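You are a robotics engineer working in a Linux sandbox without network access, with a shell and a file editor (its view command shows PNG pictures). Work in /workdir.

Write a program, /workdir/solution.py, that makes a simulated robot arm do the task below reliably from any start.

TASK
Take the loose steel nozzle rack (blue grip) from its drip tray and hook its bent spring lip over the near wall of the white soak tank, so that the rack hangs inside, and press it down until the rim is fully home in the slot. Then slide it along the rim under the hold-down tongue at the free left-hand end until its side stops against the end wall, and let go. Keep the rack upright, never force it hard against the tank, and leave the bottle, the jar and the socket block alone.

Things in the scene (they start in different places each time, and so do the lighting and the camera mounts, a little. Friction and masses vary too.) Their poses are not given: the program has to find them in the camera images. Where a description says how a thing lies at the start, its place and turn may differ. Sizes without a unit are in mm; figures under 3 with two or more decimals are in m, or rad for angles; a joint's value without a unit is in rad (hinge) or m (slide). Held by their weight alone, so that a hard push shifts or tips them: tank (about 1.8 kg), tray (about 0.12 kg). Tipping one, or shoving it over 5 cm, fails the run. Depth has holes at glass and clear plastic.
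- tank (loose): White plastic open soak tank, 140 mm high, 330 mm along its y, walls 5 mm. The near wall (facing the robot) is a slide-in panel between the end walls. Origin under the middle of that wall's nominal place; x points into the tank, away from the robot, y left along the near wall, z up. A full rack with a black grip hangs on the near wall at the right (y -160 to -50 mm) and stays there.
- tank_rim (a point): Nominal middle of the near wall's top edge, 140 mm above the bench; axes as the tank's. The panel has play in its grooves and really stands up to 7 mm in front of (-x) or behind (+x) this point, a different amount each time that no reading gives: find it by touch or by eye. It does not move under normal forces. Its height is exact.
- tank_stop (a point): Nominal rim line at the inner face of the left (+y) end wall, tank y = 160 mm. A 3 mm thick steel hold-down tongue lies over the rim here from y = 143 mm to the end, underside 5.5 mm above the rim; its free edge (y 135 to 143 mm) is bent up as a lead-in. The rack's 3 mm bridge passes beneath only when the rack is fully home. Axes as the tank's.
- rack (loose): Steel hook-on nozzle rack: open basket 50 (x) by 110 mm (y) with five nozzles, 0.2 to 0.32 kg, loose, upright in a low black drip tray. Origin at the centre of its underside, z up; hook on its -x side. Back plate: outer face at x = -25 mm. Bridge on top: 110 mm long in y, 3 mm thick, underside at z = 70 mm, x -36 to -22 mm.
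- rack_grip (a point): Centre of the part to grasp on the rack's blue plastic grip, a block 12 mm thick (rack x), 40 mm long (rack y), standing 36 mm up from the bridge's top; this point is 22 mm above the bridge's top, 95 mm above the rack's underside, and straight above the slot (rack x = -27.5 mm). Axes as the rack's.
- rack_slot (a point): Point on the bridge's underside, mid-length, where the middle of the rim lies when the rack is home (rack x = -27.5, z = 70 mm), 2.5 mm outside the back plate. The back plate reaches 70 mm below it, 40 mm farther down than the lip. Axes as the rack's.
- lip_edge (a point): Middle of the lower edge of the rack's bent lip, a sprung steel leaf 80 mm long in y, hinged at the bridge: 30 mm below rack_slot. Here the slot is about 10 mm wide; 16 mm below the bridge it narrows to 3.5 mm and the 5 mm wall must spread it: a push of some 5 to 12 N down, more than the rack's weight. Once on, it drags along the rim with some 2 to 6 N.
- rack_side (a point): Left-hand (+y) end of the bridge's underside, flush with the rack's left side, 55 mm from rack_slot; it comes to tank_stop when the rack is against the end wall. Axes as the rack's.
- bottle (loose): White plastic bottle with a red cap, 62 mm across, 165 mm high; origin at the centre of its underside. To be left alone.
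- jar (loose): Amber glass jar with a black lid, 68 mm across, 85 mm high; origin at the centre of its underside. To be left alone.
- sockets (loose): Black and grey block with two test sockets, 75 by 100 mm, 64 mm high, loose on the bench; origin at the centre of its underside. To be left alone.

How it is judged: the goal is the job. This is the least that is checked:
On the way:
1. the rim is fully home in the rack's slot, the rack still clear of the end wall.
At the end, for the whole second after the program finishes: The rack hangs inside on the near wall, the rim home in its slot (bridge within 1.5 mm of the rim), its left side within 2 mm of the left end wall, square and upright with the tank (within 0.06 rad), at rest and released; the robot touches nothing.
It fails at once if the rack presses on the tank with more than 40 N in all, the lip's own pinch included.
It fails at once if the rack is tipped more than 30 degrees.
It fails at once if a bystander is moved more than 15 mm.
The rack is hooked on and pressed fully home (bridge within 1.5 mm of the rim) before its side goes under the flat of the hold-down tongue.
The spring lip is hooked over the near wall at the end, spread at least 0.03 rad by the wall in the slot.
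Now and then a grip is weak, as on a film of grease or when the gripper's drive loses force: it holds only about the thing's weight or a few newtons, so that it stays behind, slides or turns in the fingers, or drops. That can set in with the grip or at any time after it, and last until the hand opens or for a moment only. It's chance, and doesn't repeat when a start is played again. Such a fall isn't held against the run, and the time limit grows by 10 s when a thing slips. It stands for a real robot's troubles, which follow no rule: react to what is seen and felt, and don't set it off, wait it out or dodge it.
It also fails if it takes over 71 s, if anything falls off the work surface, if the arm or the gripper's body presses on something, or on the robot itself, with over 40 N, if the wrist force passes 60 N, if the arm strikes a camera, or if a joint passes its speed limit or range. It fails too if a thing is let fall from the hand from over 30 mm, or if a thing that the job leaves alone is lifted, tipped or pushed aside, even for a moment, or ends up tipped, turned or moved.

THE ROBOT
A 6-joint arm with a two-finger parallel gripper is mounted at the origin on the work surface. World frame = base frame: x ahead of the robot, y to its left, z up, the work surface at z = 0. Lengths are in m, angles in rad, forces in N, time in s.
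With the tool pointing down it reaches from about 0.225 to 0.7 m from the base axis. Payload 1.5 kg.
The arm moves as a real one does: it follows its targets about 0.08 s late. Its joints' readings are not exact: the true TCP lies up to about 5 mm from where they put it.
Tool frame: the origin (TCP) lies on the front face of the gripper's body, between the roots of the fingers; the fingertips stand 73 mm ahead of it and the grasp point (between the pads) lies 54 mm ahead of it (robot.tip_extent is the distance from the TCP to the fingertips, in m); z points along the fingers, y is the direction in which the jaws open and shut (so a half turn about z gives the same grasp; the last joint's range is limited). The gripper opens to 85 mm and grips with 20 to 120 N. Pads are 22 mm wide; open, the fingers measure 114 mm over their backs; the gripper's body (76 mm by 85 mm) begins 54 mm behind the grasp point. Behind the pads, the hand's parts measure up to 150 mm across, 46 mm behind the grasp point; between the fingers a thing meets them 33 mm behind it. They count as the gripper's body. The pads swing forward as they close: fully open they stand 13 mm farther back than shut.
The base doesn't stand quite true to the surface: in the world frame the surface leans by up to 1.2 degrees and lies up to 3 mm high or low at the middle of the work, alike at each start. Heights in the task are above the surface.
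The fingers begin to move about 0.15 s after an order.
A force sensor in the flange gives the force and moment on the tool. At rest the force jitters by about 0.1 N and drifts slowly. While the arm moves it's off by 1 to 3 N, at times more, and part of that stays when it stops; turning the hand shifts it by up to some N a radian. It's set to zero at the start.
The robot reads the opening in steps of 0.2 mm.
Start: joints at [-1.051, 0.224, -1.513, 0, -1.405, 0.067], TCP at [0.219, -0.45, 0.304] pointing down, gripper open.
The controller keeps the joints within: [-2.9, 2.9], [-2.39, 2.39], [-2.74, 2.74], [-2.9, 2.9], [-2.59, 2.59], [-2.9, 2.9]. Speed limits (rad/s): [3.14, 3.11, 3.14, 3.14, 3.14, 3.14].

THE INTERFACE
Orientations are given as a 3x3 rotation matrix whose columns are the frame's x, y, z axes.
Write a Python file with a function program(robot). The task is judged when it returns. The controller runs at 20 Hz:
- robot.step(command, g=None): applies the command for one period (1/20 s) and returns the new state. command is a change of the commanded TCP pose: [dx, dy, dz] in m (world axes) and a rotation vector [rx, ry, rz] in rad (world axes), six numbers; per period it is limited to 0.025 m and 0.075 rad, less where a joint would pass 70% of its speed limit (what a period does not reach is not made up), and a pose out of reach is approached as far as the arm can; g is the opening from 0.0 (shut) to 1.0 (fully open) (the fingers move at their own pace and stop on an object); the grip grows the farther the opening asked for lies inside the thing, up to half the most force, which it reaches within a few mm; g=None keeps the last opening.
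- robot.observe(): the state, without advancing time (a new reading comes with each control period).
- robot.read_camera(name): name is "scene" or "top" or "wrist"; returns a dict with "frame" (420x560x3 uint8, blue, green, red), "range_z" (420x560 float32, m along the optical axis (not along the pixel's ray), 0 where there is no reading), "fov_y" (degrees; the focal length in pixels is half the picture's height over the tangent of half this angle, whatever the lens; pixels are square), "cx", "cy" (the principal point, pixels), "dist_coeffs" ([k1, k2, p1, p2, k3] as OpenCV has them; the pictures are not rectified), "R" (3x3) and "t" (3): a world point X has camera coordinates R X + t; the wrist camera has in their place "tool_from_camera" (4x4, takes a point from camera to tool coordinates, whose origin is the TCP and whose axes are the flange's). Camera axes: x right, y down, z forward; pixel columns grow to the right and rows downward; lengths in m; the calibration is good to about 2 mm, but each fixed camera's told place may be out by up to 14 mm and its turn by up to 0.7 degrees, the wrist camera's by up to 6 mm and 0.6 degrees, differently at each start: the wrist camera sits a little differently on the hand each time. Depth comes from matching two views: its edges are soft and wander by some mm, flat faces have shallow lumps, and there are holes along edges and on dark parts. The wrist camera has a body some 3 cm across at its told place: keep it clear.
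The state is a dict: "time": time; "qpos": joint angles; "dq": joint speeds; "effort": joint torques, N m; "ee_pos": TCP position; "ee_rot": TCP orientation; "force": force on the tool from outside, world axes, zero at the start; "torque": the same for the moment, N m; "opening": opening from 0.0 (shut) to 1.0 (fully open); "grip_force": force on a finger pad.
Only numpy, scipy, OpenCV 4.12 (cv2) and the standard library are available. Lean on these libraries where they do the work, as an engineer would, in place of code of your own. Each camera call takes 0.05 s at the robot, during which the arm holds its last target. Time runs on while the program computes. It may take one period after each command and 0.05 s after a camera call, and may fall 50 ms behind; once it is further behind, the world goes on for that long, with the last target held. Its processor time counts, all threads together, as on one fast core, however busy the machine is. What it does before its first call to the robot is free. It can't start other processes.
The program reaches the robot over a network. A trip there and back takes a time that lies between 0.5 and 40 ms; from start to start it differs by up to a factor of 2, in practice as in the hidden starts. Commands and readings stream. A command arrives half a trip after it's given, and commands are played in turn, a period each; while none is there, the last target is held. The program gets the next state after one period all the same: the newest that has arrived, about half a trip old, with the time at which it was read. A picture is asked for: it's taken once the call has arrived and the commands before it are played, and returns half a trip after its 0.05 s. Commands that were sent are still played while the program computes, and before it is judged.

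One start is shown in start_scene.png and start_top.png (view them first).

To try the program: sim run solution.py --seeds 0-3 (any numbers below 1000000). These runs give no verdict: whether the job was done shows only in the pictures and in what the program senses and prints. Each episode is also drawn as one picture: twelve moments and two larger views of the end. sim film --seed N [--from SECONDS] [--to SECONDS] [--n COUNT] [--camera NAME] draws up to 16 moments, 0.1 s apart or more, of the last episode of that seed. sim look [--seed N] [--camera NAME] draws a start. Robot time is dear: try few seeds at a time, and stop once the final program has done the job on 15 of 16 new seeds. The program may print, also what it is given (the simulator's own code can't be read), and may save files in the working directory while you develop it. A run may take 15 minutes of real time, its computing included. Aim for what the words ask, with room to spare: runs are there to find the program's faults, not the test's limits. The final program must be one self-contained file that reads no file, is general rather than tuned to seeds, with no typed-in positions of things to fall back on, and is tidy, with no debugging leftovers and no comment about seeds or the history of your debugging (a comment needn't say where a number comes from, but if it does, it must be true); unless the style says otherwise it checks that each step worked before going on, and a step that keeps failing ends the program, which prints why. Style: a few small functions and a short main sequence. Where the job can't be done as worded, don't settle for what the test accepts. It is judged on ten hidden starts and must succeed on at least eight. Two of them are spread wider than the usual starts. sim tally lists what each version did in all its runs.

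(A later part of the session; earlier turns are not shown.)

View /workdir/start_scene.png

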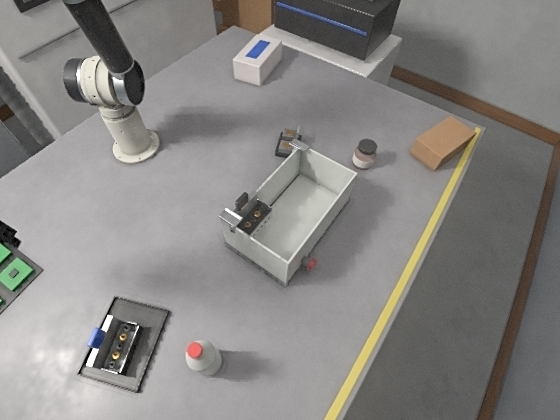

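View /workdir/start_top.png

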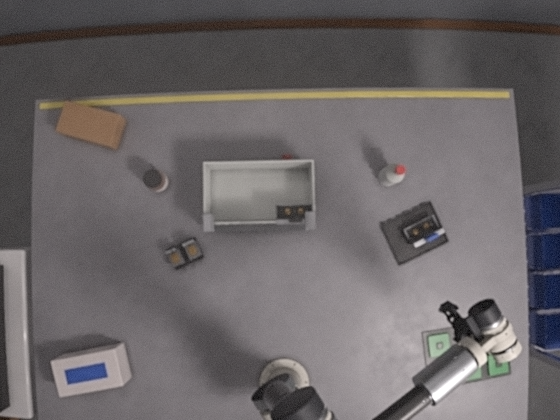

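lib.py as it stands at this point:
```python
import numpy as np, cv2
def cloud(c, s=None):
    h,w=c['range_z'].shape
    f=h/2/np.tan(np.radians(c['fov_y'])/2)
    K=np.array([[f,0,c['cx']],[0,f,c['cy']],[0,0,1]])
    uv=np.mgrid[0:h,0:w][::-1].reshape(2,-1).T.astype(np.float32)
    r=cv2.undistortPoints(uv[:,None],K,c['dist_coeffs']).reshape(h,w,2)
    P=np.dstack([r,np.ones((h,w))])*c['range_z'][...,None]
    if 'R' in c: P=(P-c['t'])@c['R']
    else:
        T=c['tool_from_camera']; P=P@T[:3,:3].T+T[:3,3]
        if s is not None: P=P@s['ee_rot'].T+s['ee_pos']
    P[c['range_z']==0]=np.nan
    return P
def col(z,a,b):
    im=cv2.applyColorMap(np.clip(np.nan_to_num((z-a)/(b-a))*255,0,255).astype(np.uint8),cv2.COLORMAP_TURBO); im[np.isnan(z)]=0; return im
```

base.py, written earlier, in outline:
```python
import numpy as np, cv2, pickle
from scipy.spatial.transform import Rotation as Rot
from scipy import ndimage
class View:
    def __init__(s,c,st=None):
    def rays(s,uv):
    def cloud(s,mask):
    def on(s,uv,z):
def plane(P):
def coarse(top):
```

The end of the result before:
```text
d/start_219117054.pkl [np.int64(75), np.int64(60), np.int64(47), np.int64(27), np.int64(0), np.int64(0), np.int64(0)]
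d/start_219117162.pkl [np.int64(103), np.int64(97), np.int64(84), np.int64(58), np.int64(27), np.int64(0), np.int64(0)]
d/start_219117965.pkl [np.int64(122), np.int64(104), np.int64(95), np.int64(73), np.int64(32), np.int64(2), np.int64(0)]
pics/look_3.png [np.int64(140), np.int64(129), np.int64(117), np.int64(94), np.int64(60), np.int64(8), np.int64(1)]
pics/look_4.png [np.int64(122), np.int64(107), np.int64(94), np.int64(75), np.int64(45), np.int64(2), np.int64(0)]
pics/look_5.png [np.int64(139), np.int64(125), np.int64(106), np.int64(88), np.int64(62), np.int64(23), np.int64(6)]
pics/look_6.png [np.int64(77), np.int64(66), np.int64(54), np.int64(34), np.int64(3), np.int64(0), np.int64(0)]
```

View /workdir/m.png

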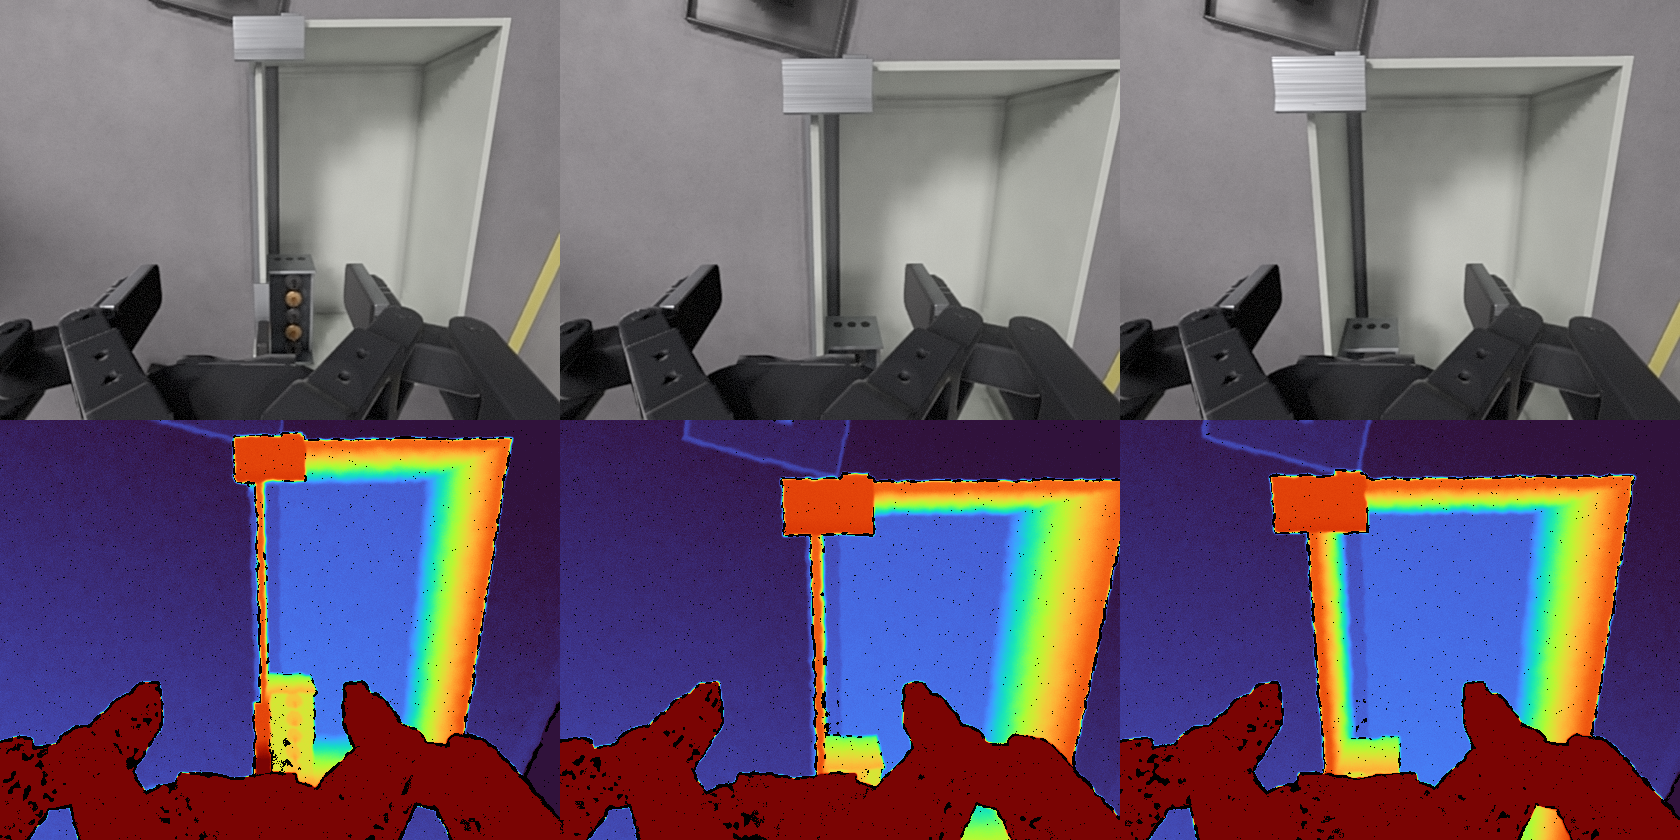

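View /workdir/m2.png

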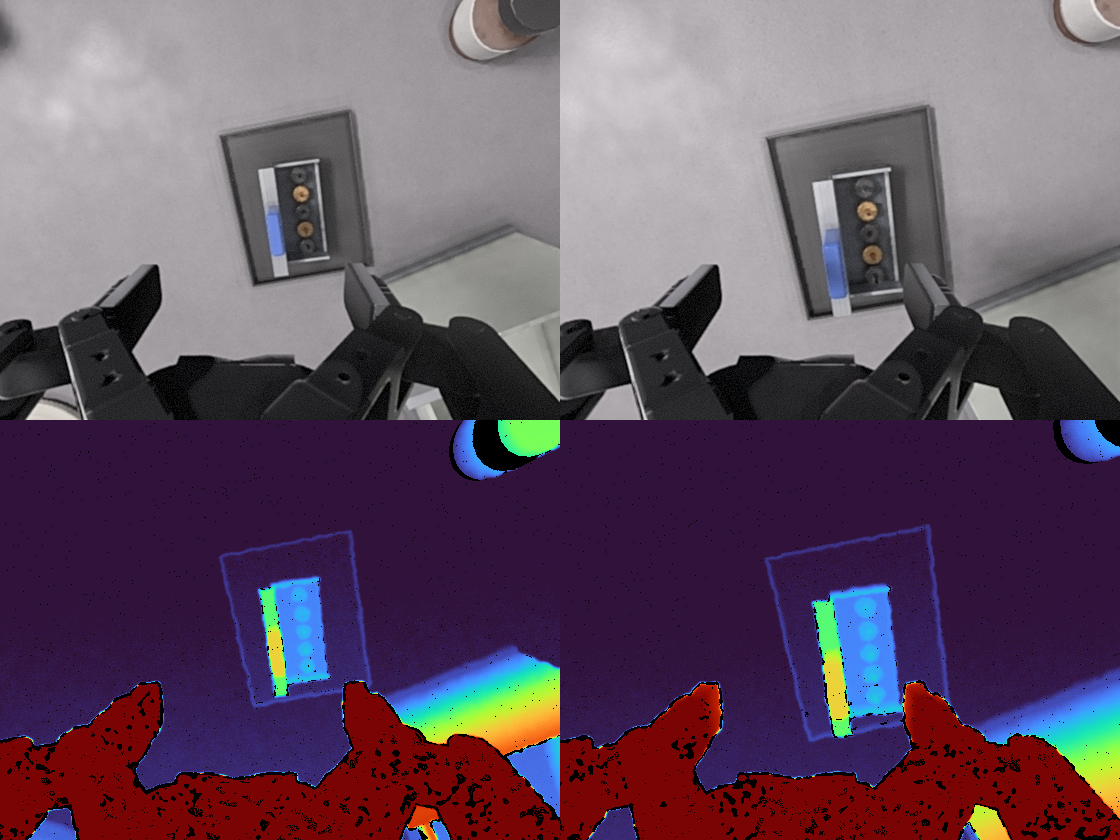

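```bash
cd /workdir; cat > a.py <<'E'
from lib import *; import pickle,glob
from base import plane
rows=[]
for f in sorted(glob.glob('d/start*')):
    D=pickle.load(open(f,'rb')); c=D['wrist']; P=cloud(c)
    W=cloud(c,D['s']).reshape(-1,3); W=W[~np.isnan(W[:,0])]; pl=plane(W); print(pl, pl@[.22,-.45,1])
    Q=P.reshape(-1,3); Q=Q[(Q[:,2]<.08)&(Q[:,2]>0.0)]
    im=np.zeros((400,1400,3),np.uint8)
    for p in Q:
        cv2.circle(im,(int(350+p[1]*5000),int(p[2]*5000)),0,(255,255,255))
        if p[2]>.03: cv2.circle(im,(int(1050+p[1]*5000),int(200-p[0]*5000)),0,(255,255,255))
    for sg in(-1,1):
        q=Q[(Q[:,1]*sg>0.03)&(Q[:,1]*sg<.06)&(Q[:,2]>.035)]
        print(sg,len(q),np.round(np.percentile(q,[2,50,98],axis=0).T*1e3,1).tolist())
    rows.append(np.hstack([cv2.resize(c['frame'][220:420],None,fx=1,fy=2),im]))
cv2.imwrite('m.png',np.vstack(rows))
top,shots,log=pickle.load(open(glob.glob('d/ex1*')[0],'rb'))
for n,c,s in shots:
    W=cloud(c,s).reshape(-1,3); W=W[~np.isnan(W[:,0])]; pl=plane(W); print(n,pl,pl@np.r_[s['ee_pos'][:2],1],s['ee_pos'])
E
python3 a.py
```

View /workdir/m.png

```text
[-0.00401757 -0.01610804 -0.00329141] 0.0030733437018634034
-1 1338 [[-22.9, 1.2, 7.2], [-56.7, -41.9, -41.0], [35.4, 43.7, 68.8]]
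1 1194 [[-21.1, 1.4, 7.0], [43.6, 44.3, 57.3], [35.4, 44.2, 67.4]]
[ 0.0011833  -0.01061166 -0.00235085] 0.0026847251966242215
-1 1447 [[-19.4, 1.6, 8.4], [-58.4, -47.0, -46.1], [35.3, 44.2, 67.7]]
1 1129 [[-17.2, 4.1, 9.0], [39.1, 40.1, 55.1], [35.4, 44.4, 68.8]]
[ 0.00791773 -0.00833287 -0.00218489] 0.00330680431522874
-1 1196 [[-22.1, 0.8, 7.6], [-56.0, -41.0, -40.1], [35.4, 44.6, 68.5]]
1 1180 [[-22.7, 2.5, 7.9], [45.3, 46.2, 58.2], [35.3, 44.0, 71.0]]
start [ 0.00120386 -0.01059576 -0.00236385] 0.002661755044960537 [ 0.21864908 -0.44946082  0.30330979]
tank_hi [-0.0033543  -0.02325937 -0.00280002] -0.004672521258988366 [0.53031024 0.00402757 0.32048618]
tank_lo [ 0.03477695 -0.03142482 -0.01458736] 0.002202167339519917 [0.52225185 0.04368514 0.26101846]
tank_in [-0.00352805 -0.0224199  -0.00170977] -0.004836365416373948 [0.56039644 0.05127091 0.25787059]
rack_hi [-0.00297104 -0.0265109  -0.0008733 ] -0.009956102287020575 [0.3999638  0.29778304 0.2811541 ]
rack_lo [-0.00373781 -0.02789603 -0.0002835 ] -0.010100327859160938 [0.40052011 0.2982418  0.21143125]
```

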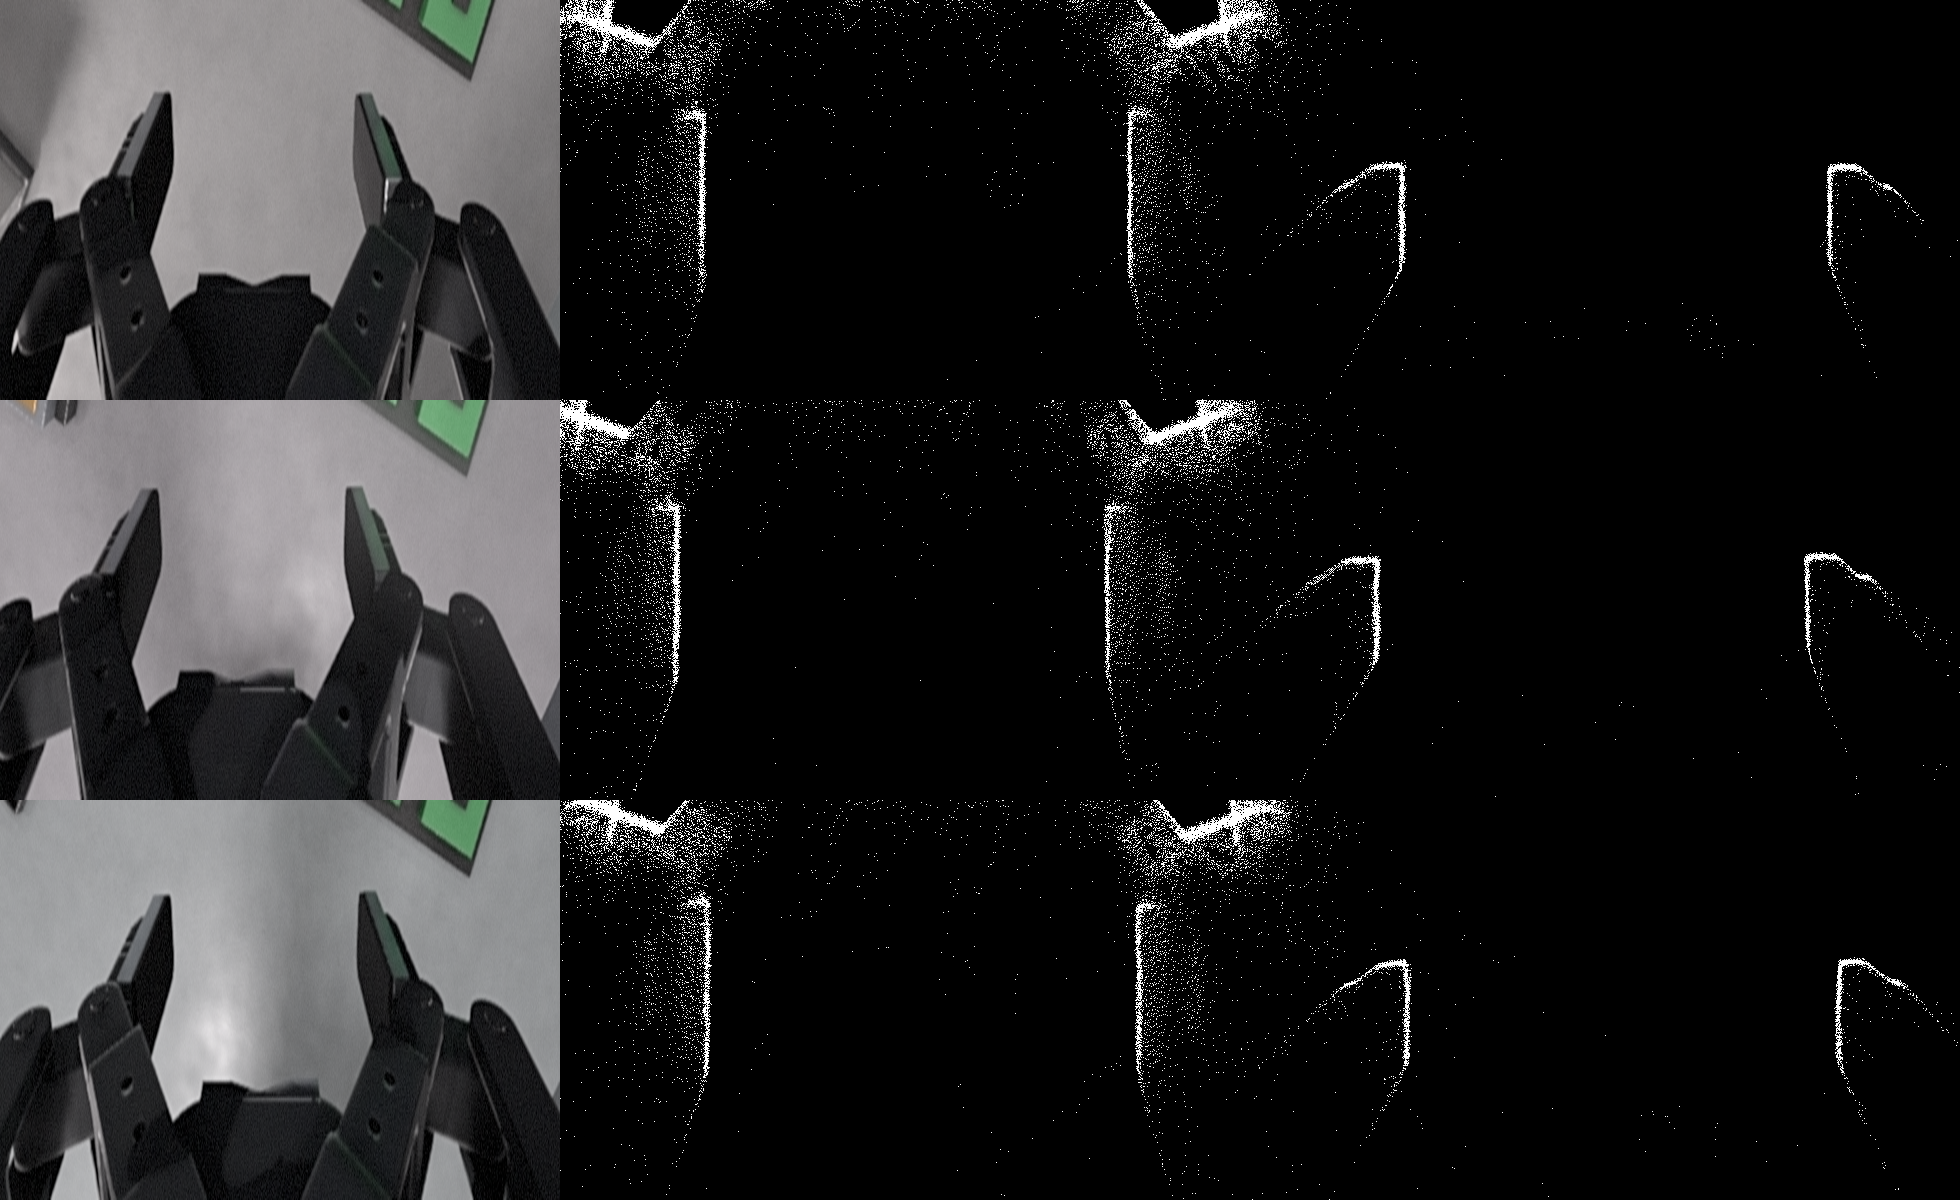

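```bash
cd /workdir; cat > a.py <<'E'
from lib import *; import pickle,glob
top,shots,log=pickle.load(open(glob.glob('d/ex1*')[0],'rb'))
np.set_printoptions(suppress=True,linewidth=200,precision=2)
for p,R,s in log[-75:]: print(round(s['time'],2),p*1e3,(s['ee_pos']-p)*1e3,s['force'],s['torque'])
for f in sorted(glob.glob('d/start*')):
    D=pickle.load(open(f,'rb')); c=D['wrist']; P=cloud(c)
    Q=P.reshape(-1,3); Q=Q[(Q[:,2]<.08)&(Q[:,2]>0.0)]
    for sg in(-1,1):
        q=Q[(Q[:,1]*sg>0.03)&(Q[:,1]*sg<.06)&(Q[:,2]>.03)&(Q[:,2]<.055)&(abs(Q[:,0])<.02)]
        yf=np.median(q[abs(q[:,0]+.003)<.005,1])
        d=(Q[:,1]-yf)*sg
        side=Q[(d>.002)&(d<.006)&(Q[:,2]>.03)&(Q[:,2]<.05)]; xs=np.median(side[:,0])
        tp=Q[(d>-.001)&(d<.005)&(Q[:,0]<xs-.003)&(Q[:,0]>xs-.018)&(Q[:,2]>.015)&(Q[:,2]<.04)]
        fc=Q[(abs(d)<.001)&(Q[:,0]<xs-.003)&(Q[:,0]>xs-.018)&(Q[:,2]>.012)]
        print(sg,np.array([yf,xs])*1e3,len(side),np.percentile(fc[:,2],[1,3,10,50,90,97,99])*1e3)
E
python3 a.py
```

```text
5.57 [521.8   43.27 260.  ] [0.08 0.35 1.03] [-2.61  6.3   0.73] [0.02 0.01 0.06]
5.62 [521.8   43.27 260.  ] [0.23 0.38 1.02] [-3.48  6.13  0.19] [0.02 0.02 0.07]
5.67 [521.8   43.27 260.  ] [0.32 0.39 1.02] [-3.79  5.84  0.24] [0.02 0.02 0.07]
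5.72 [521.8   43.27 260.  ] [0.38 0.4  1.02] [-3.6   6.18  0.06] [0.03 0.01 0.07]
5.84 [523.29  43.6  260.  ] [-1.    0.09  1.02] [-3.13  5.75  0.29] [0.03 0.02 0.07]
5.89 [527.53  44.52 260.  ] [-5.22 -0.83  0.97] [-3.76  6.11  0.5 ] [0.03 0.02 0.07]
5.94 [533.87  45.91 260.  ] [-11.29  -2.17  -0.22] [-4.93  6.11 -0.05] [0.02 0.1  0.07]
5.99 [541.34  47.55 260.  ] [-15.53  -3.33  -1.25] [-6.39  5.19 -0.31] [0.01 0.12 0.08]
6.04 [548.82  49.18 260.  ] [-16.47  -4.    -1.25] [-3.64  5.32  0.46] [0.02 0.05 0.06]
6.09 [555.16  50.57 260.  ] [-15.13  -4.25  -1.01] [-3.49  6.55  0.1 ] [0.01 0.03 0.07]
6.14 [559.39  51.49 260.  ] [-11.55  -3.77  -1.07] [-3.14  6.74  0.22] [ 0.02 -0.01  0.08]
6.19 [560.88  51.82 260.  ] [-6.32 -2.76 -1.5 ] [-2.93  7.21 -0.13] [ 0.03 -0.03  0.07]
6.24 [560.88  51.82 260.  ] [-1.73 -1.81 -2.15] [-2.7   6.82  0.53] [ 0.05 -0.05  0.06]
6.29 [560.88  51.82 260.  ] [ 0.11 -1.34 -2.58] [-2.96  6.54 -0.48] [ 0.03 -0.03  0.07]
6.34 [560.88  51.82 260.  ] [ 0.07 -1.16 -2.48] [-4.35  6.44 -0.02] [0.02 0.03 0.07]
6.39 [560.88  51.82 260.  ] [-0.27 -1.02 -2.5 ] [-4.1   6.24  0.1 ] [0.02 0.03 0.08]
6.44 [560.88  51.82 260.  ] [-0.46 -0.87 -2.51] [-3.63  6.38 -0.31] [0.02 0.02 0.07]
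6.49 [560.88  51.82 260.  ] [-0.6  -0.74 -2.51] [-3.68  6.02 -0.6 ] [0.03 0.02 0.06]
6.62 [560.54  52.34 260.04] [ 0.08 -0.96 -1.79] [-3.4   6.23 -0.22] [0.03 0.01 0.06]
6.67 [559.51  53.91 260.17] [ 1.21 -2.36 -1.71] [-3.38  5.97  0.66] [0.02 0.01 0.06]
6.72 [557.82  56.51 260.38] [ 2.84 -4.35 -1.65] [-3.64  5.14 -0.2 ] [0.01 0.01 0.06]
6.77 [555.46  60.12 260.68] [ 5.04 -6.41 -0.67] [-3.25  5.16 -0.05] [0.   0.01 0.06]
6.82 [552.47  64.71 261.05] [ 7.35 -8.33  0.9 ] [-2.57  6.15 -1.08] [ 0.   -0.02  0.06]
6.87 [548.86  70.23 261.5 ] [  8.6  -10.24   1.53] [-1.85  6.35 -0.02] [ 0.   -0.02  0.06]
6.92 [544.68  76.65 262.02] [  9.1  -12.11   1.31] [-4.04  6.32 -0.56] [0.   0.01 0.06]
6.97 [539.94  83.9  262.61] [  9.54 -13.93   0.95] [-3.72  6.26  0.83] [0.01 0.   0.06]
7.02 [534.7   91.93 263.26] [ 10.1  -15.64   0.74] [-2.89  5.25 -0.29] [0.   0.01 0.06]
7.07 [529.   100.66 263.97] [ 11.03 -17.16   0.62] [-2.48  4.89 -0.05] [0.01 0.   0.06]
7.12 [522.89 110.03 264.74] [ 12.01 -18.51   0.55] [-3.97  7.66  0.87] [ 0.02 -0.    0.07]
7.17 [516.41 119.95 265.54] [ 12.81 -19.71   0.49] [-3.39  7.16 -0.64] [0.01 0.01 0.07]
7.22 [509.63 130.34 266.39] [ 13.48 -20.75   0.44] [-2.39  6.51 -0.87] [0.02 0.   0.05]
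7.27 [502.61 141.1  267.26] [ 14.03 -21.62   0.41] [-2.59  4.45 -0.37] [0.01 0.01 0.07]
7.32 [495.39 152.16 268.16] [ 14.46 -22.3    0.39] [-3.29  4.65  0.21] [0.02 0.01 0.06]
7.37 [488.05 163.4  269.08] [ 14.77 -22.78   0.4 ] [-3.73  5.45  1.08] [0.03 0.01 0.06]
7.42 [480.65 174.74 270.  ] [ 14.95 -23.08   0.43] [-2.86  5.63 -0.43] [0.02 0.01 0.08]
7.47 [473.25 186.08 270.92] [ 15.   -23.17   0.47] [-1.57  5.07  1.59] [0.03 0.01 0.07]
7.52 [465.91 197.33 271.84] [ 14.92 -23.07   0.54] [-3.08  5.92  0.7 ] [0.03 0.01 0.08]
7.57 [458.69 208.38 272.74] [ 14.75 -22.74   0.61] [-3.47  5.6  -0.42] [0.03 0.02 0.07]
7.62 [451.67 219.15 273.61] [ 14.51 -22.2    0.7 ] [-3.44  5.88 -1.13] [0.03 0.02 0.07]
7.67 [444.89 229.53 274.46] [ 14.18 -21.43   0.79] [-2.68  4.09 -0.06] [0.03 0.02 0.07]
7.72 [438.41 239.45 275.26] [ 13.77 -20.44   0.9 ] [-2.04  6.11  0.89] [0.03 0.02 0.07]
7.77 [432.3  248.82 276.03] [ 13.27 -19.24   1.02] [-2.28  5.09  1.33] [0.04 0.02 0.08]
7.82 [426.6  257.55 276.74] [ 12.69 -17.85   1.14] [-3.7   6.65  2.19] [0.03 0.03 0.07]
7.87 [421.36 265.58 277.39] [ 12.   -16.28   1.28] [-2.9   6.55 -0.37] [0.03 0.02 0.07]
7.92 [416.62 272.84 277.98] [ 11.23 -14.54   1.41] [-3.46  5.54  0.79] [0.04 0.02 0.07]
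7.97 [412.44 279.25 278.5 ] [ 10.3  -12.71   1.47] [-1.01  6.85  0.41] [0.03 0.02 0.06]
8.02 [408.83 284.78 278.95] [  8.93 -11.02   1.31] [-2.51  7.47  1.17] [0.04 0.02 0.07]
8.07 [405.84 289.36 279.32] [ 7.33 -9.37  1.01] [-3.3   8.31 -0.08] [0.05 0.02 0.08]
8.12 [403.48 292.97 279.62] [ 5.71 -7.63  0.72] [-1.99  6.85  0.48] [0.05 0.02 0.08]
8.17 [401.79 295.57 279.83] [ 4.03 -5.83  0.51] [-1.51  6.2  -0.15] [0.05 0.02 0.07]
8.22 [400.76 297.14 279.96] [ 2.36 -3.97  0.38] [-1.87  7.46 -1.26] [0.04 0.03 0.07]
8.27 [400.42 297.66 280.  ] [ 0.73 -2.1   0.33] [-2.72  6.47 -0.37] [0.05 0.03 0.08]
8.32 [400.42 297.66 280.  ] [-0.45 -0.72  0.33] [-2.54  6.03 -0.05] [0.05 0.03 0.07]
8.37 [400.42 297.66 280.  ] [-0.87 -0.25  0.34] [-2.35  6.02  0.52] [0.04 0.02 0.07]
8.42 [400.42 297.66 280.  ] [-0.91 -0.27  0.33] [-1.81  5.91  0.33] [0.03 0.01 0.08]
8.47 [400.42 297.66 280.  ] [-0.93 -0.28  0.33] [-1.77  5.87  0.03] [0.02 0.01 0.07]
8.52 [400.42 297.66 280.  ] [-0.84 -0.21  0.5 ] [-2.39  6.03  0.31] [0.02 0.01 0.08]
8.57 [400.42 297.66 280.  ] [-0.65 -0.05  0.83] [-2.23  6.07 -0.03] [0.03 0.01 0.08]
8.69 [400.42 297.66 278.58] [-0.4   0.16  2.66] [-2.15  6.03 -0.01] [0.02 0.01 0.08]
8.74 [400.42 297.66 274.44] [-0.4   0.17  6.8 ] [-2.03  6.06  0.07] [0.02 0.01 0.08]
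8.79 [400.42 297.66 267.92] [-0.39  0.17 13.31] [-2.25  6.23  0.33] [0.01 0.02 0.08]
8.84 [400.42 297.66 259.54] [ 0.35  0.81 20.3 ] [-1.78  5.41  2.2 ] [0.03 0.01 0.08]
8.89 [400.42 297.66 249.98] [ 1.22  1.54 24.39] [-2.09  5.83  0.82] [ 0.05 -0.01  0.08]
8.94 [400.42 297.66 240.02] [ 1.15  1.48 25.66] [-2.82  6.52 -0.28] [0.03 0.01 0.08]
8.99 [400.42 297.66 230.46] [ 0.82  1.19 25.11] [-1.98  6.02 -0.01] [0.03 0.02 0.07]
9.04 [400.42 297.66 222.08] [ 0.61  1.02 23.12] [-1.4   5.94 -0.7 ] [0.02 0.01 0.08]
9.09 [400.42 297.66 215.56] [ 0.48  0.9  19.77] [-2.27  6.07 -0.8 ] [0.02 0.01 0.08]
9.14 [400.42 297.66 211.42] [ 0.35  0.79 15.18] [-1.93  6.91  0.36] [0.03 0.   0.08]
9.19 [400.42 297.66 210.  ] [0.23 0.69 9.63] [-1.49  6.45  0.48] [0.04 0.01 0.08]
9.24 [400.42 297.66 210.  ] [0.13 0.6  4.77] [-1.51  6.91 -0.46] [0.03 0.01 0.08]
9.29 [400.42 297.66 210.  ] [-0.    0.49  2.32] [-2.16  7.65 -0.63] [0.03 0.01 0.09]
9.34 [400.42 297.66 210.  ] [0.03 0.51 1.8 ] [-2.41  6.61 -0.06] [0.02 0.02 0.09]
9.39 [400.42 297.66 210.  ] [0.16 0.63 1.8 ] [-2.22  6.84 -0.11] [0.02 0.   0.09]
9.44 [400.42 297.66 210.  ] [0.26 0.7  1.81] [-2.37  6.68  0.12] [0.03 0.01 0.08]
9.49 [400.42 297.66 210.  ] [0.32 0.76 1.81] [-2.01  6.96  0.05] [0.04 0.01 0.08]
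-1 [-41.64   6.73] 228 [20.6  22.67 24.7  36.85 50.15 55.88 58.05]
1 [43.98  6.49] 227 [20.94 22.29 24.7  37.99 51.82 55.08 56.97]
-1 [-46.67   7.88] 243 [20.36 21.52 23.54 36.04 52.28 55.65 56.82]
1 [39.52  8.64] 225 [20.66 21.87 24.85 37.33 51.98 55.67 57.94]
-1 [-40.59   7.06] 219 [18.82 20.2  22.54 37.09 51.59 54.49 56.02]
1 [45.7   7.54] 223 [18.9  20.92 23.09 36.26 50.25 54.   56.15]
```

```bash
cd /workdir; cat > a.py <<'E'
from lib import *; import pickle,glob
top,shots,log=pickle.load(open(glob.glob('d/ex1*')[0],'rb'))
np.set_printoptions(suppress=True,linewidth=200,precision=2)
rows=[]
for n,c,s in shots[1:4]:
    P=cloud(c,s).reshape(-1,3); P=P[~np.isnan(P[:,0])]
    yaw=.2153; R=np.array([[np.cos(yaw),-np.sin(yaw),0],[np.sin(yaw),np.cos(yaw),0],[0,0,1]])
    Q=(P-[.5303,.004,0])@R*1e3
    im=np.zeros((400,1800,3),np.uint8)
    a=Q[(Q[:,1]>-30)&(Q[:,1]<120)&(abs(Q[:,0])<40)&(Q[:,2]>110)&(Q[:,2]<155)]
    for p in a: cv2.circle(im,(int(200+p[0]*8),int((155-p[2])*8)),0,(255,255,255))
    a=Q[(abs(Q[:,0])<14)&(Q[:,2]>110)&(Q[:,2]<155)&(Q[:,1]>-50)]
    for p in a: cv2.circle(im,(int(650+p[1]*4),int((155-p[2])*8)),0,(255,255,255))
    a=Q[(Q[:,0]>40)&(Q[:,0]<130)&(Q[:,2]>110)&(Q[:,2]<155)&(Q[:,1]>140)]
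    for p in a: cv2.circle(im,(int(1600+(p[1]-160)*8),int((155-p[2])*8)),0,(255,255,255))
    rows.append(im)
    for nm,m,i,j in(('near',(Q[:,1]>-35)&(Q[:,1]<120)&(abs(Q[:,0])<30),1,0),('end',(Q[:,0]>40)&(Q[:,0]<140)&(Q[:,1]>140),0,1),('far',(Q[:,0]>140)&(Q[:,1]<140),1,0)):
        a=Q[m&(Q[:,2]>120)&(Q[:,2]<145)]
        if len(a)<50: continue
        zt=np.percentile(a[:,2],75); b=a[abs(a[:,2]-zt)<2.5]
        print(n,nm,len(b),np.polyfit(b[:,i],b[:,j],1)*[57.3,1],np.polyfit(b[:,i],b[:,2],1)*[1000,1],zt)
cv2.imwrite('m.png',np.vstack(rows))
E
python3 a.py
```

View /workdir/m.png

```text
tank_hi near 313 [ 139.39 -284.81] [262.6  112.08] 141.9224195930641
tank_hi end 842 [  0.61 141.91] [ -6.69 131.85] 131.4997534084083
tank_hi far 1775 [ -0.5 182.2] [ -7.56 132.42] 132.26350798253316
tank_lo near 116 [ 172.69 -347.76] [281.22 108.52] 140.38018593601782
tank_lo end 1228 [  0.83 141.76] [ -7.93 132.42] 132.03842929787422
tank_lo far 2341 [ -0.48 182.55] [ -9.07 132.69] 132.2121816104518
tank_in near 1201 [-0.5  -2.94] [-14.38 135.95] 136.10241423531926
tank_in end 1314 [  0.58 142.15] [ -5.73 132.75] 132.55377672492256
tank_in far 2307 [ -0.2  182.59] [ -8.3  133.38] 132.91920556102343
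```

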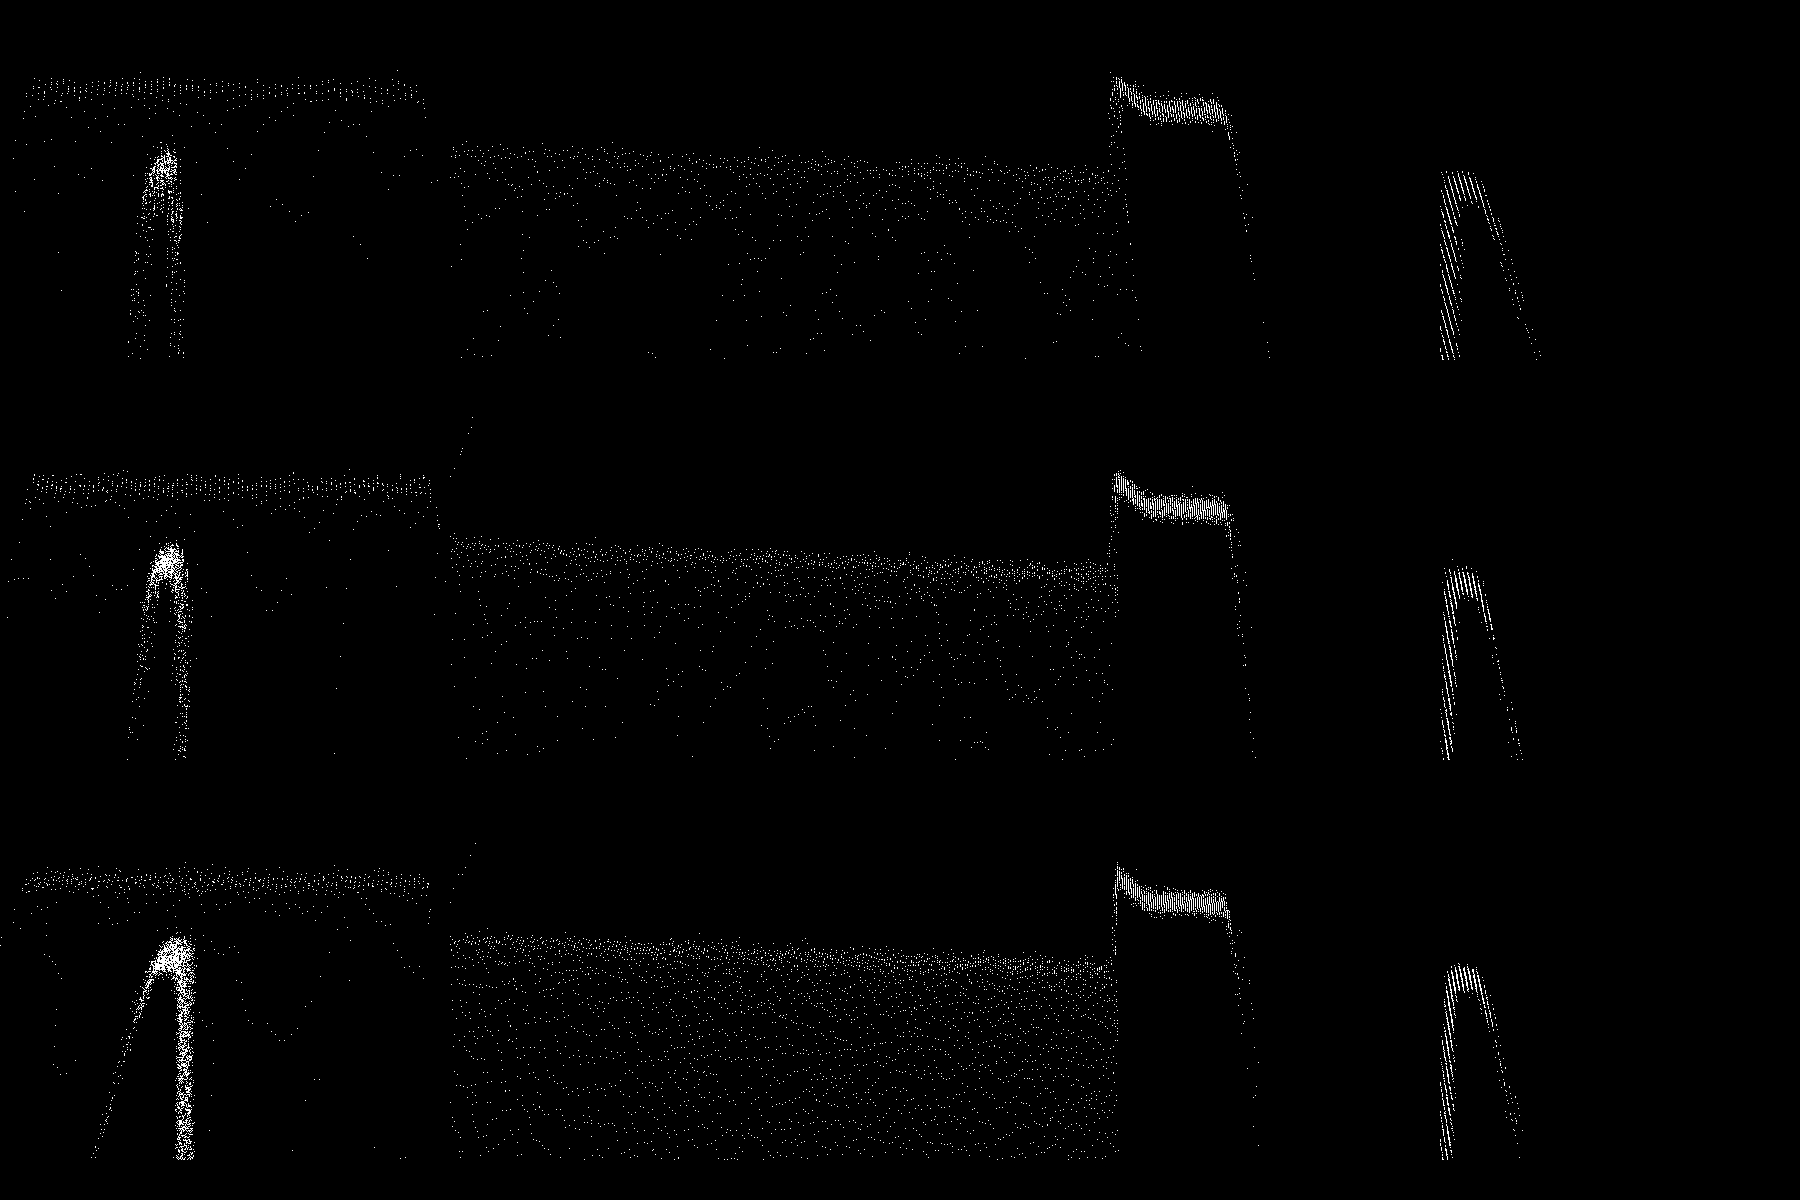

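```bash
cd /workdir; cat > core.py <<'E'
"""Hang the nozzle rack on the soak tank's near wall and slide it to the left end stop."""
import cv2
import numpy as np
from scipy import ndimage
from scipy.spatial.transform import Rotation

DT = 0.05
TANK_HEIGHT, TANK_DEPTH, TANK_END = 0.140, 0.185, 0.160
WALL = 0.005
GRIP_TOP = 0.039
GRASP = 0.082
JAWS = 0.5
DOWN = np.array([[0, 1, 0], [1, 0, 0], [0, 0, -1.0]])


class Failed(Exception):
    pass


class Frame:
    def __init__(self, origin, axes):
        self.origin, self.axes = np.array(origin, float), axes

    def world(self, points):
        return np.asarray(points) @ self.axes.T + self.origin

    def local(self, points):
        return (points - self.origin) @ self.axes

    def moved(self, shift, yaw=0.0):
        return Frame(self.world(shift), self.axes @ Rotation.from_euler("z", yaw).as_matrix())


def inside(points, low, high):
    return points[np.all((points > low) & (points < high), axis=1)]


class View:
    def __init__(self, shot, eye, stride=1):
        height = shot["frame"].shape[0]
        focal = height / 2 / np.tan(np.radians(shot["fov_y"]) / 2)
        matrix = np.array([[focal, 0, shot["cx"]], [0, focal, shot["cy"]], [0, 0, 1]])
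        v, u = np.nonzero(shot["range_z"][::stride, ::stride] > 0)
        v, u = v * stride, u * stride
        rays = cv2.undistortPoints(np.float32(np.c_[u, v])[:, None], matrix, shot["dist_coeffs"])[:, 0]
        self.points = eye.world(np.c_[rays, np.ones(len(u))] * shot["range_z"][v, u, None])
        b, _, r = np.float32(shot["frame"][v, u]).T
        blue = (b - r) / (b + r + 20)
        self.blue = blue - np.median(blue)


def fixed_view(shot):
    return View(shot, Frame(-shot["R"].T @ shot["t"], shot["R"].T))


def find_bench(view):
    points = inside(view.points[::7], [0.1, -0.6, -0.04], [0.8, 0.6, 0.04])
    design, keep = np.c_[points[:, :2], np.ones(len(points))], slice(None)
    for tolerance in (0.015, 0.008, 0.005, 0.005):
        fit = np.linalg.lstsq(design[keep], points[keep, 2], rcond=None)[0]
        keep = abs(design @ fit - points[:, 2]) < tolerance
    return Frame([0, 0, fit[2]], Rotation.from_rotvec([fit[1], -fit[0], 0]).as_matrix())


def spot_tank(view, bench):
    cell, corner = 0.005, np.array([0.1, -0.6])
    points = inside(bench.local(view.points), [0.1, -0.6, 0.095], [1.0, 0.6, 0.165])
    grid = np.zeros((180, 240), np.float32)
    grid[tuple(((points[:, :2] - corner) / cell).astype(int).T)] = 1
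    grid = cv2.GaussianBlur(grid, None, 1.2)
    matches = []
    for yaw in range(-50, 51, 2):
        box = cv2.boxPoints(((40, 40), (2 * TANK_END / cell, TANK_DEPTH / cell), -yaw))
        outline = cv2.polylines(np.zeros((81, 81), np.float32), [np.int32(box.round())], True, 1)
        _, score, _, (col, row) = cv2.minMaxLoc(cv2.filter2D(grid, -1, outline / outline.sum()))
        matches.append((score, np.radians(yaw), row, col))
    score, yaw, row, col = max(matches)
    print('tank score', score, yaw)
    if score < 0.2:
        raise Failed("the tank is not in view")
    centre = corner + (np.array([row, col]) + 0.5) * cell
    return bench.moved([*centre, TANK_HEIGHT], yaw).moved([-TANK_DEPTH / 2, 0, 0])


def spot_grip(view, bench):
    points = inside(bench.local(view.points[view.blue > 0.07]), [0.1, -0.7, 0.03], [0.8, 0.7, 0.2])
    from scipy.cluster.hierarchy import fclusterdata
    labels = fclusterdata(points[:, :2], 0.012, "distance")
    blobs = [points[labels == i] for i in np.unique(labels)]
    print([(len(b), np.round(np.median(b, axis=0), 3), np.ptp(b[:, :2], axis=0).round(3)) for b in blobs])
    blobs = [b for b in blobs if np.ptp(b[:, :2], axis=0).max() < 0.08]
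    return np.median(max(blobs, key=len), axis=0)


def wall_face(points, across):
    """Offset and slope of the densest upright face; `across` is the axis normal to it."""
    if len(points) < 150:
        raise Failed("a wall of the tank is not in view")
    d, s = points[:, across], points[:, 1 - across]
    fit = np.array([0, np.median(d)])
    for tolerance in (0.008, 0.004, 0.002, 0.0012, 0.0012):
        keep = abs(np.polyval(fit, s) - d) < tolerance
        fit = np.polyfit(s[keep], d[keep], 1)
    return fit


def measure_tank(view, tank):
    for reach, span in ((0.045, (-0.005, 0.09)), (0.01, (-0.035, 0.125))):
        near = inside(tank.local(view.points), [-reach, span[0], -0.06], [reach, span[1], -0.018])
        slope, offset = wall_face(near, 0)
        tank = tank.moved([offset - WALL / 2, 0, 0], -np.arctan(slope))
        end = inside(tank.local(view.points), [0.03, TANK_END - reach, -0.06], [0.13, TANK_END + reach, -0.018])
        fit = wall_face(end, 1)
        tank = tank.moved([0, np.polyval(fit, 0.05) - TANK_END, 0])
        print('near', len(near), slope, offset, 'end', len(end), fit)
    rim = inside(tank.local(view.points), [-0.0015, -0.03, -0.025], [0.0015, 0.125, 0.025])
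    tongue = inside(tank.local(view.points), [-0.01, 0.146, -0.025], [0.01, 0.158, 0.035])
    print('rim', len(rim), np.median(rim[:, 2]), np.polyfit(rim[:, 1], rim[:, 2], 1), np.median(tongue[:, 2]) - .0085)
    return tank.moved([0, 0, np.median(rim[:, 2])])


def measure_rack(view, bench):
    """Frame of the rack at its slot."""
    points = bench.local(view.points)
    blue = points[view.blue > 0.15]
    blue = blue[np.linalg.norm(blue - np.median(blue, axis=0), axis=1) < 0.04]
    top = np.percentile(blue[:, 2], 75)
    face = blue[abs(blue[:, 2] - top) < 0.003]
    top = np.median(face[:, 2])
    centre = np.array(cv2.minAreaRect(np.float32(face[:, :2]))[0])
    points = points[np.linalg.norm(points[:, :2] - centre, axis=1) < 0.07]
    bar = points[(points[:, 2] > top - 0.039) & (points[:, 2] < top + 0.003)]
    vx, vy = cv2.fitLine(np.float32(bar[:, :2]), cv2.DIST_HUBER, 0, 0.001, 0.001)[:2, 0]
    print('rack', len(blue), len(face), cv2.minAreaRect(np.float32(face[:, :2])), np.arctan(-vx / vy), top)
    return bench.moved([*centre, top - GRIP_TOP], np.arctan(-vx / vy))


class Arm:
    def __init__(self, robot):
        self.robot, self.state = robot, robot.observe()
        self.pos, self.rot = self.state["ee_pos"].copy(), self.state["ee_rot"].copy()
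        self.eye_shift = np.zeros(3)
        self.log, self.shots, self.tag = [], [], ''

    def step(self, pos=None, rot=None, jaws=None):
        pos, rot = self.pos if pos is None else pos, self.rot if rot is None else rot
        turn = Rotation.from_matrix(rot @ self.rot.T).as_rotvec()
        self.state = self.robot.step(np.r_[pos - self.pos, turn], jaws)
        self.pos, self.rot = pos, rot
        self.log.append((self.tag, pos, rot, self.state))

    def wait(self, seconds, jaws=None):
        forces = []
        for _ in range(round(seconds / DT)):
            self.step(jaws=jaws)
            forces.append(self.state["force"])
        return np.mean(forces[-3:], axis=0)

    def move(self, pos, rot, speed=0.3, jaws=None):
        start, start_rot = self.pos, self.rot
        turn = Rotation.from_matrix(rot @ start_rot.T).as_rotvec()
        if turn[2] < -2.0: turn[2] += 2 * np.pi
        seconds = 0.25 + max(np.linalg.norm(pos - start) / speed, np.linalg.norm(turn) / 0.9)
        count = int(np.ceil(seconds / DT))
        for a in (1 - np.cos(np.linspace(0, np.pi, count + 1)[1:])) / 2:
            self.step(start + a * (pos - start), Rotation.from_rotvec(a * turn).as_matrix() @ start_rot, jaws)

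    def tool(self):
        return Frame(self.state["ee_pos"], self.state["ee_rot"])

    def look(self):
        shot = self.robot.read_camera("wrist")
        self.state = self.robot.observe()
        self.shots.append((self.tag, shot, self.state))
        mount, tool = shot["tool_from_camera"], self.tool()
        return View(shot, Frame(tool.world(mount[:3, 3] + self.eye_shift), tool.axes @ mount[:3, :3]))

    def calibrate_eye(self):
        points = self.look().points
        points = self.tool().local(points)
        found = []
        for side in (-1, 1):
            pad = inside(points * [1, side, 1], [-0.02, 0.03, 0.012], [0.02, 0.06, 0.07])
            y = np.median(inside(pad, [-0.008, 0, 0.03], [0.002, 1, 0.05])[:, 1])
            x = np.median(inside(pad, [-1, y + 0.002, 0.03], [1, y + 0.006, 0.05])[:, 0])
            z = np.percentile(inside(pad, [x - 0.018, y - 0.001, 0], [x - 0.003, y + 0.001, 1])[:, 2], 3)
            found.append([x, y * side, z])
        self.eye_shift = [0.011, 0, 0.023] - np.mean(found, axis=0)
        print('eye', self.eye_shift)
E
python3 -c "
from core import *; import glob,pickle,time
for f in sorted(glob.glob('d/start*')):
    t=time.time(); v=fixed_view(pickle.load(open(f,'rb'))['top']); b=find_bench(v); print(time.time()-t); T=spot_tank(v,b); print(T.origin,spot_grip(v,b),time.time()-t)
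top,shots,log=pickle.load(open(glob.glob('d/ex1*')[0],'rb'))
v=fixed_view(top); b=find_bench(v);T=spot_tank(v,b)
def wv(c,s):
    m=c['tool_from_camera']; return View(c,Frame(s['ee_rot']@m[:3,3]+s['ee_pos'],s['ee_rot']@m[:3,:3]))
print(measure_tank(wv(*shots[3][1:]),T).origin)
for i in(4,5): print(measure_rack(wv(*shots[i][1:]),b).origin)
"
```

```text
0.06528353691101074
tank score 0.40660059452056885 -0.20943951023931956
[(22, array([0.102, 0.581, 0.09 ]), array([0.007, 0.033])), (74, array([0.542, 0.413, 0.084]), array([0.023, 0.061]))]
[0.51060829 0.01393241 0.14118436] [0.54162326 0.41288809 0.08393551] 0.22232747077941895
0.05132126808166504
tank score 0.46226057410240173 0.20943951023931956
[(89, array([0.398, 0.302, 0.065]), array([0.026, 0.053]))]
[0.52681701 0.00935973 0.1314686 ] [0.39769692 0.30248384 0.06464584] 0.18048477172851562
0.047776222229003906
tank score 0.5396649837493896 -0.20943951023931956
[(104, array([ 0.511, -0.394,  0.068]), array([0.026, 0.061])), (26, array([0.104, 0.577, 0.092]), array([0.009, 0.05 ]))]
[ 0.58662521 -0.01111137  0.14449956] [ 0.51141098 -0.39443928  0.06849126] 0.18027877807617188
tank score 0.46226057410240173 0.20943951023931956
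near 1289 -0.019147208418170962 0.0009012219055105485 end 1580 [-0.00278739  0.13362432]
near 1971 0.0036055948784461545 0.002144038512443756 end 1518 [0.00059723 0.16015392]
rim 756 0.004165879326395257 [-0.01336013  0.00492645] 0.0032202911123671973
[ 0.53086753 -0.01666632  0.13584293]
rack 599 436 ((0.40351277589797974, 0.2737700343132019), (0.03848469257354736, 0.010235423222184181), 85.28267669677734) -0.06662543 0.11316190223630179
[0.40340593 0.27434082 0.06338784]
rack 1124 823 ((0.40323829650878906, 0.2733323276042938), (0.039675742387771606, 0.010799326933920383), 85.46733093261719) -0.05984874 0.11287557301367715
[0.40313186 0.2739009  0.06310453]
```

```bash
cd /workdir; cp core.py ex2.py; cat >> ex2.py <<'E'
import pickle,time
def hand(arm, frame, at, **k):
    arm.move(frame.world(at), frame.axes @ DOWN, **k)
def creep(arm, tank, vel, stop, n):
    for i in range(n):
        arm.step(arm.pos + tank.axes @ np.array(vel) * DT)
        if stop(): return True
def program(robot):
    arm = Arm(robot)
    try: run(arm, robot)
    finally: pickle.dump((arm.log, arm.shots, arm.__dict__.get('tank') and (arm.tank.origin,arm.tank.axes), arm.eye_shift), open('/workdir/d/ex2_%d.pkl'%(arm.key),'wb'))
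def run(arm, robot):
    arm.calibrate_eye()
    top = fixed_view(robot.read_camera('top')); bench = find_bench(top); tank = spot_tank(top, bench); grip = spot_grip(top, bench)
    arm.key=grip[1]*1000+1000; print('key',arm.key)
    arm.tag='tank'; hand(arm, tank, [.05,.04,.13]); arm.wait(.3)
    tank = arm.tank = measure_tank(arm.look(), tank)
    arm.tag='rack'; hand(arm, bench.moved([*grip[:2],0]), [0,0,.28]); arm.wait(.3)
    rack = measure_rack(arm.look(), bench)
    hand(arm, rack, [0,0,.135], jaws=JAWS); arm.wait(.3)
    rack = measure_rack(arm.look(), bench)
    hand(arm, rack, [0,0,GRASP], speed=.1); arm.wait(.3); arm.look()
    arm.tag='close'; arm.wait(.8, jaws=0); arm.look()
    arm.tag='lift'; hand(arm, rack, [0,0,GRASP+.03], speed=.1); arm.wait(.3); arm.look()
    arm.tag='carry'; hand(arm, rack, [0,0,GRASP+.17], speed=.2)
    hand(arm, tank, [.02,.05,GRASP+.10], speed=.25)
    arm.tag='lower'; hand(arm, tank, [.012,.05,GRASP+.04], speed=.1); f0=arm.wait(.5); arm.look()
    F=lambda: (arm.state['force']-f0)@tank.axes
    arm.tag='touch'; creep(arm, tank, [-.01,0,0], lambda: F()[0]>3, 45); arm.wait(.4); arm.look()
    arm.tag='press'; creep(arm, tank, [0,0,-.015], lambda: F()[2]>20, 70); arm.wait(.4); arm.look()
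    arm.tag='ease'; creep(arm, tank, [0,0,.005], lambda: F()[2]<6, 30); arm.wait(.2)
    arm.tag='slide'; creep(arm, tank, [0,.02,0], lambda: F()[1]<-12, 65); arm.wait(.4); arm.look()
    arm.tag='open'; arm.wait(.7,jaws=JAWS); arm.look()
    arm.move(arm.pos+[0,0,.06],arm.rot); arm.wait(.3); arm.look()
E
cat > show.py <<'E'
from lib import *; import pickle,sys
np.set_printoptions(suppress=True,linewidth=200,precision=1,floatmode='fixed')
log,shots,(o,A),e=pickle.load(open(sys.argv[1],'rb')); tags=sys.argv[2].split(','); k=int(sys.argv[3]) if len(sys.argv)>3 else 1
f0=[s for t,p,R,s in log if t=='lower']; f0=f0[-1]['force'] if f0 else 0
for t,p,R,s in log[::k]:
    if t in tags: print(t,'%.2f'%s['time'],((p-o)@A-[0,0,.082])*1e3,((s['ee_pos']-o)@A-[0,0,.082])*1e3,(s['force']-f0)@A,s['torque']@A*100,'%.1f %.1f'%(s['opening']*85,s['grip_force']))
ims=[c['frame'].copy() for t,c,s in shots]
for i,(t,c,s) in zip(ims,shots): cv2.putText(i,'%s %.1f'%(t,s['time']),(5,20),0,.7,(0,0,255),2)
ims=ims[-12:]
while len(ims)%3: ims.append(ims[0]*0)
cv2.imwrite('m.png',np.vstack([np.hstack(ims[i:i+3]) for i in range(0,len(ims),3)]))
E
sim run ex2.py --seeds 0; python3 show.py d/ex2_*.pkl close,lift,touch,press,ease,slide,open
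```

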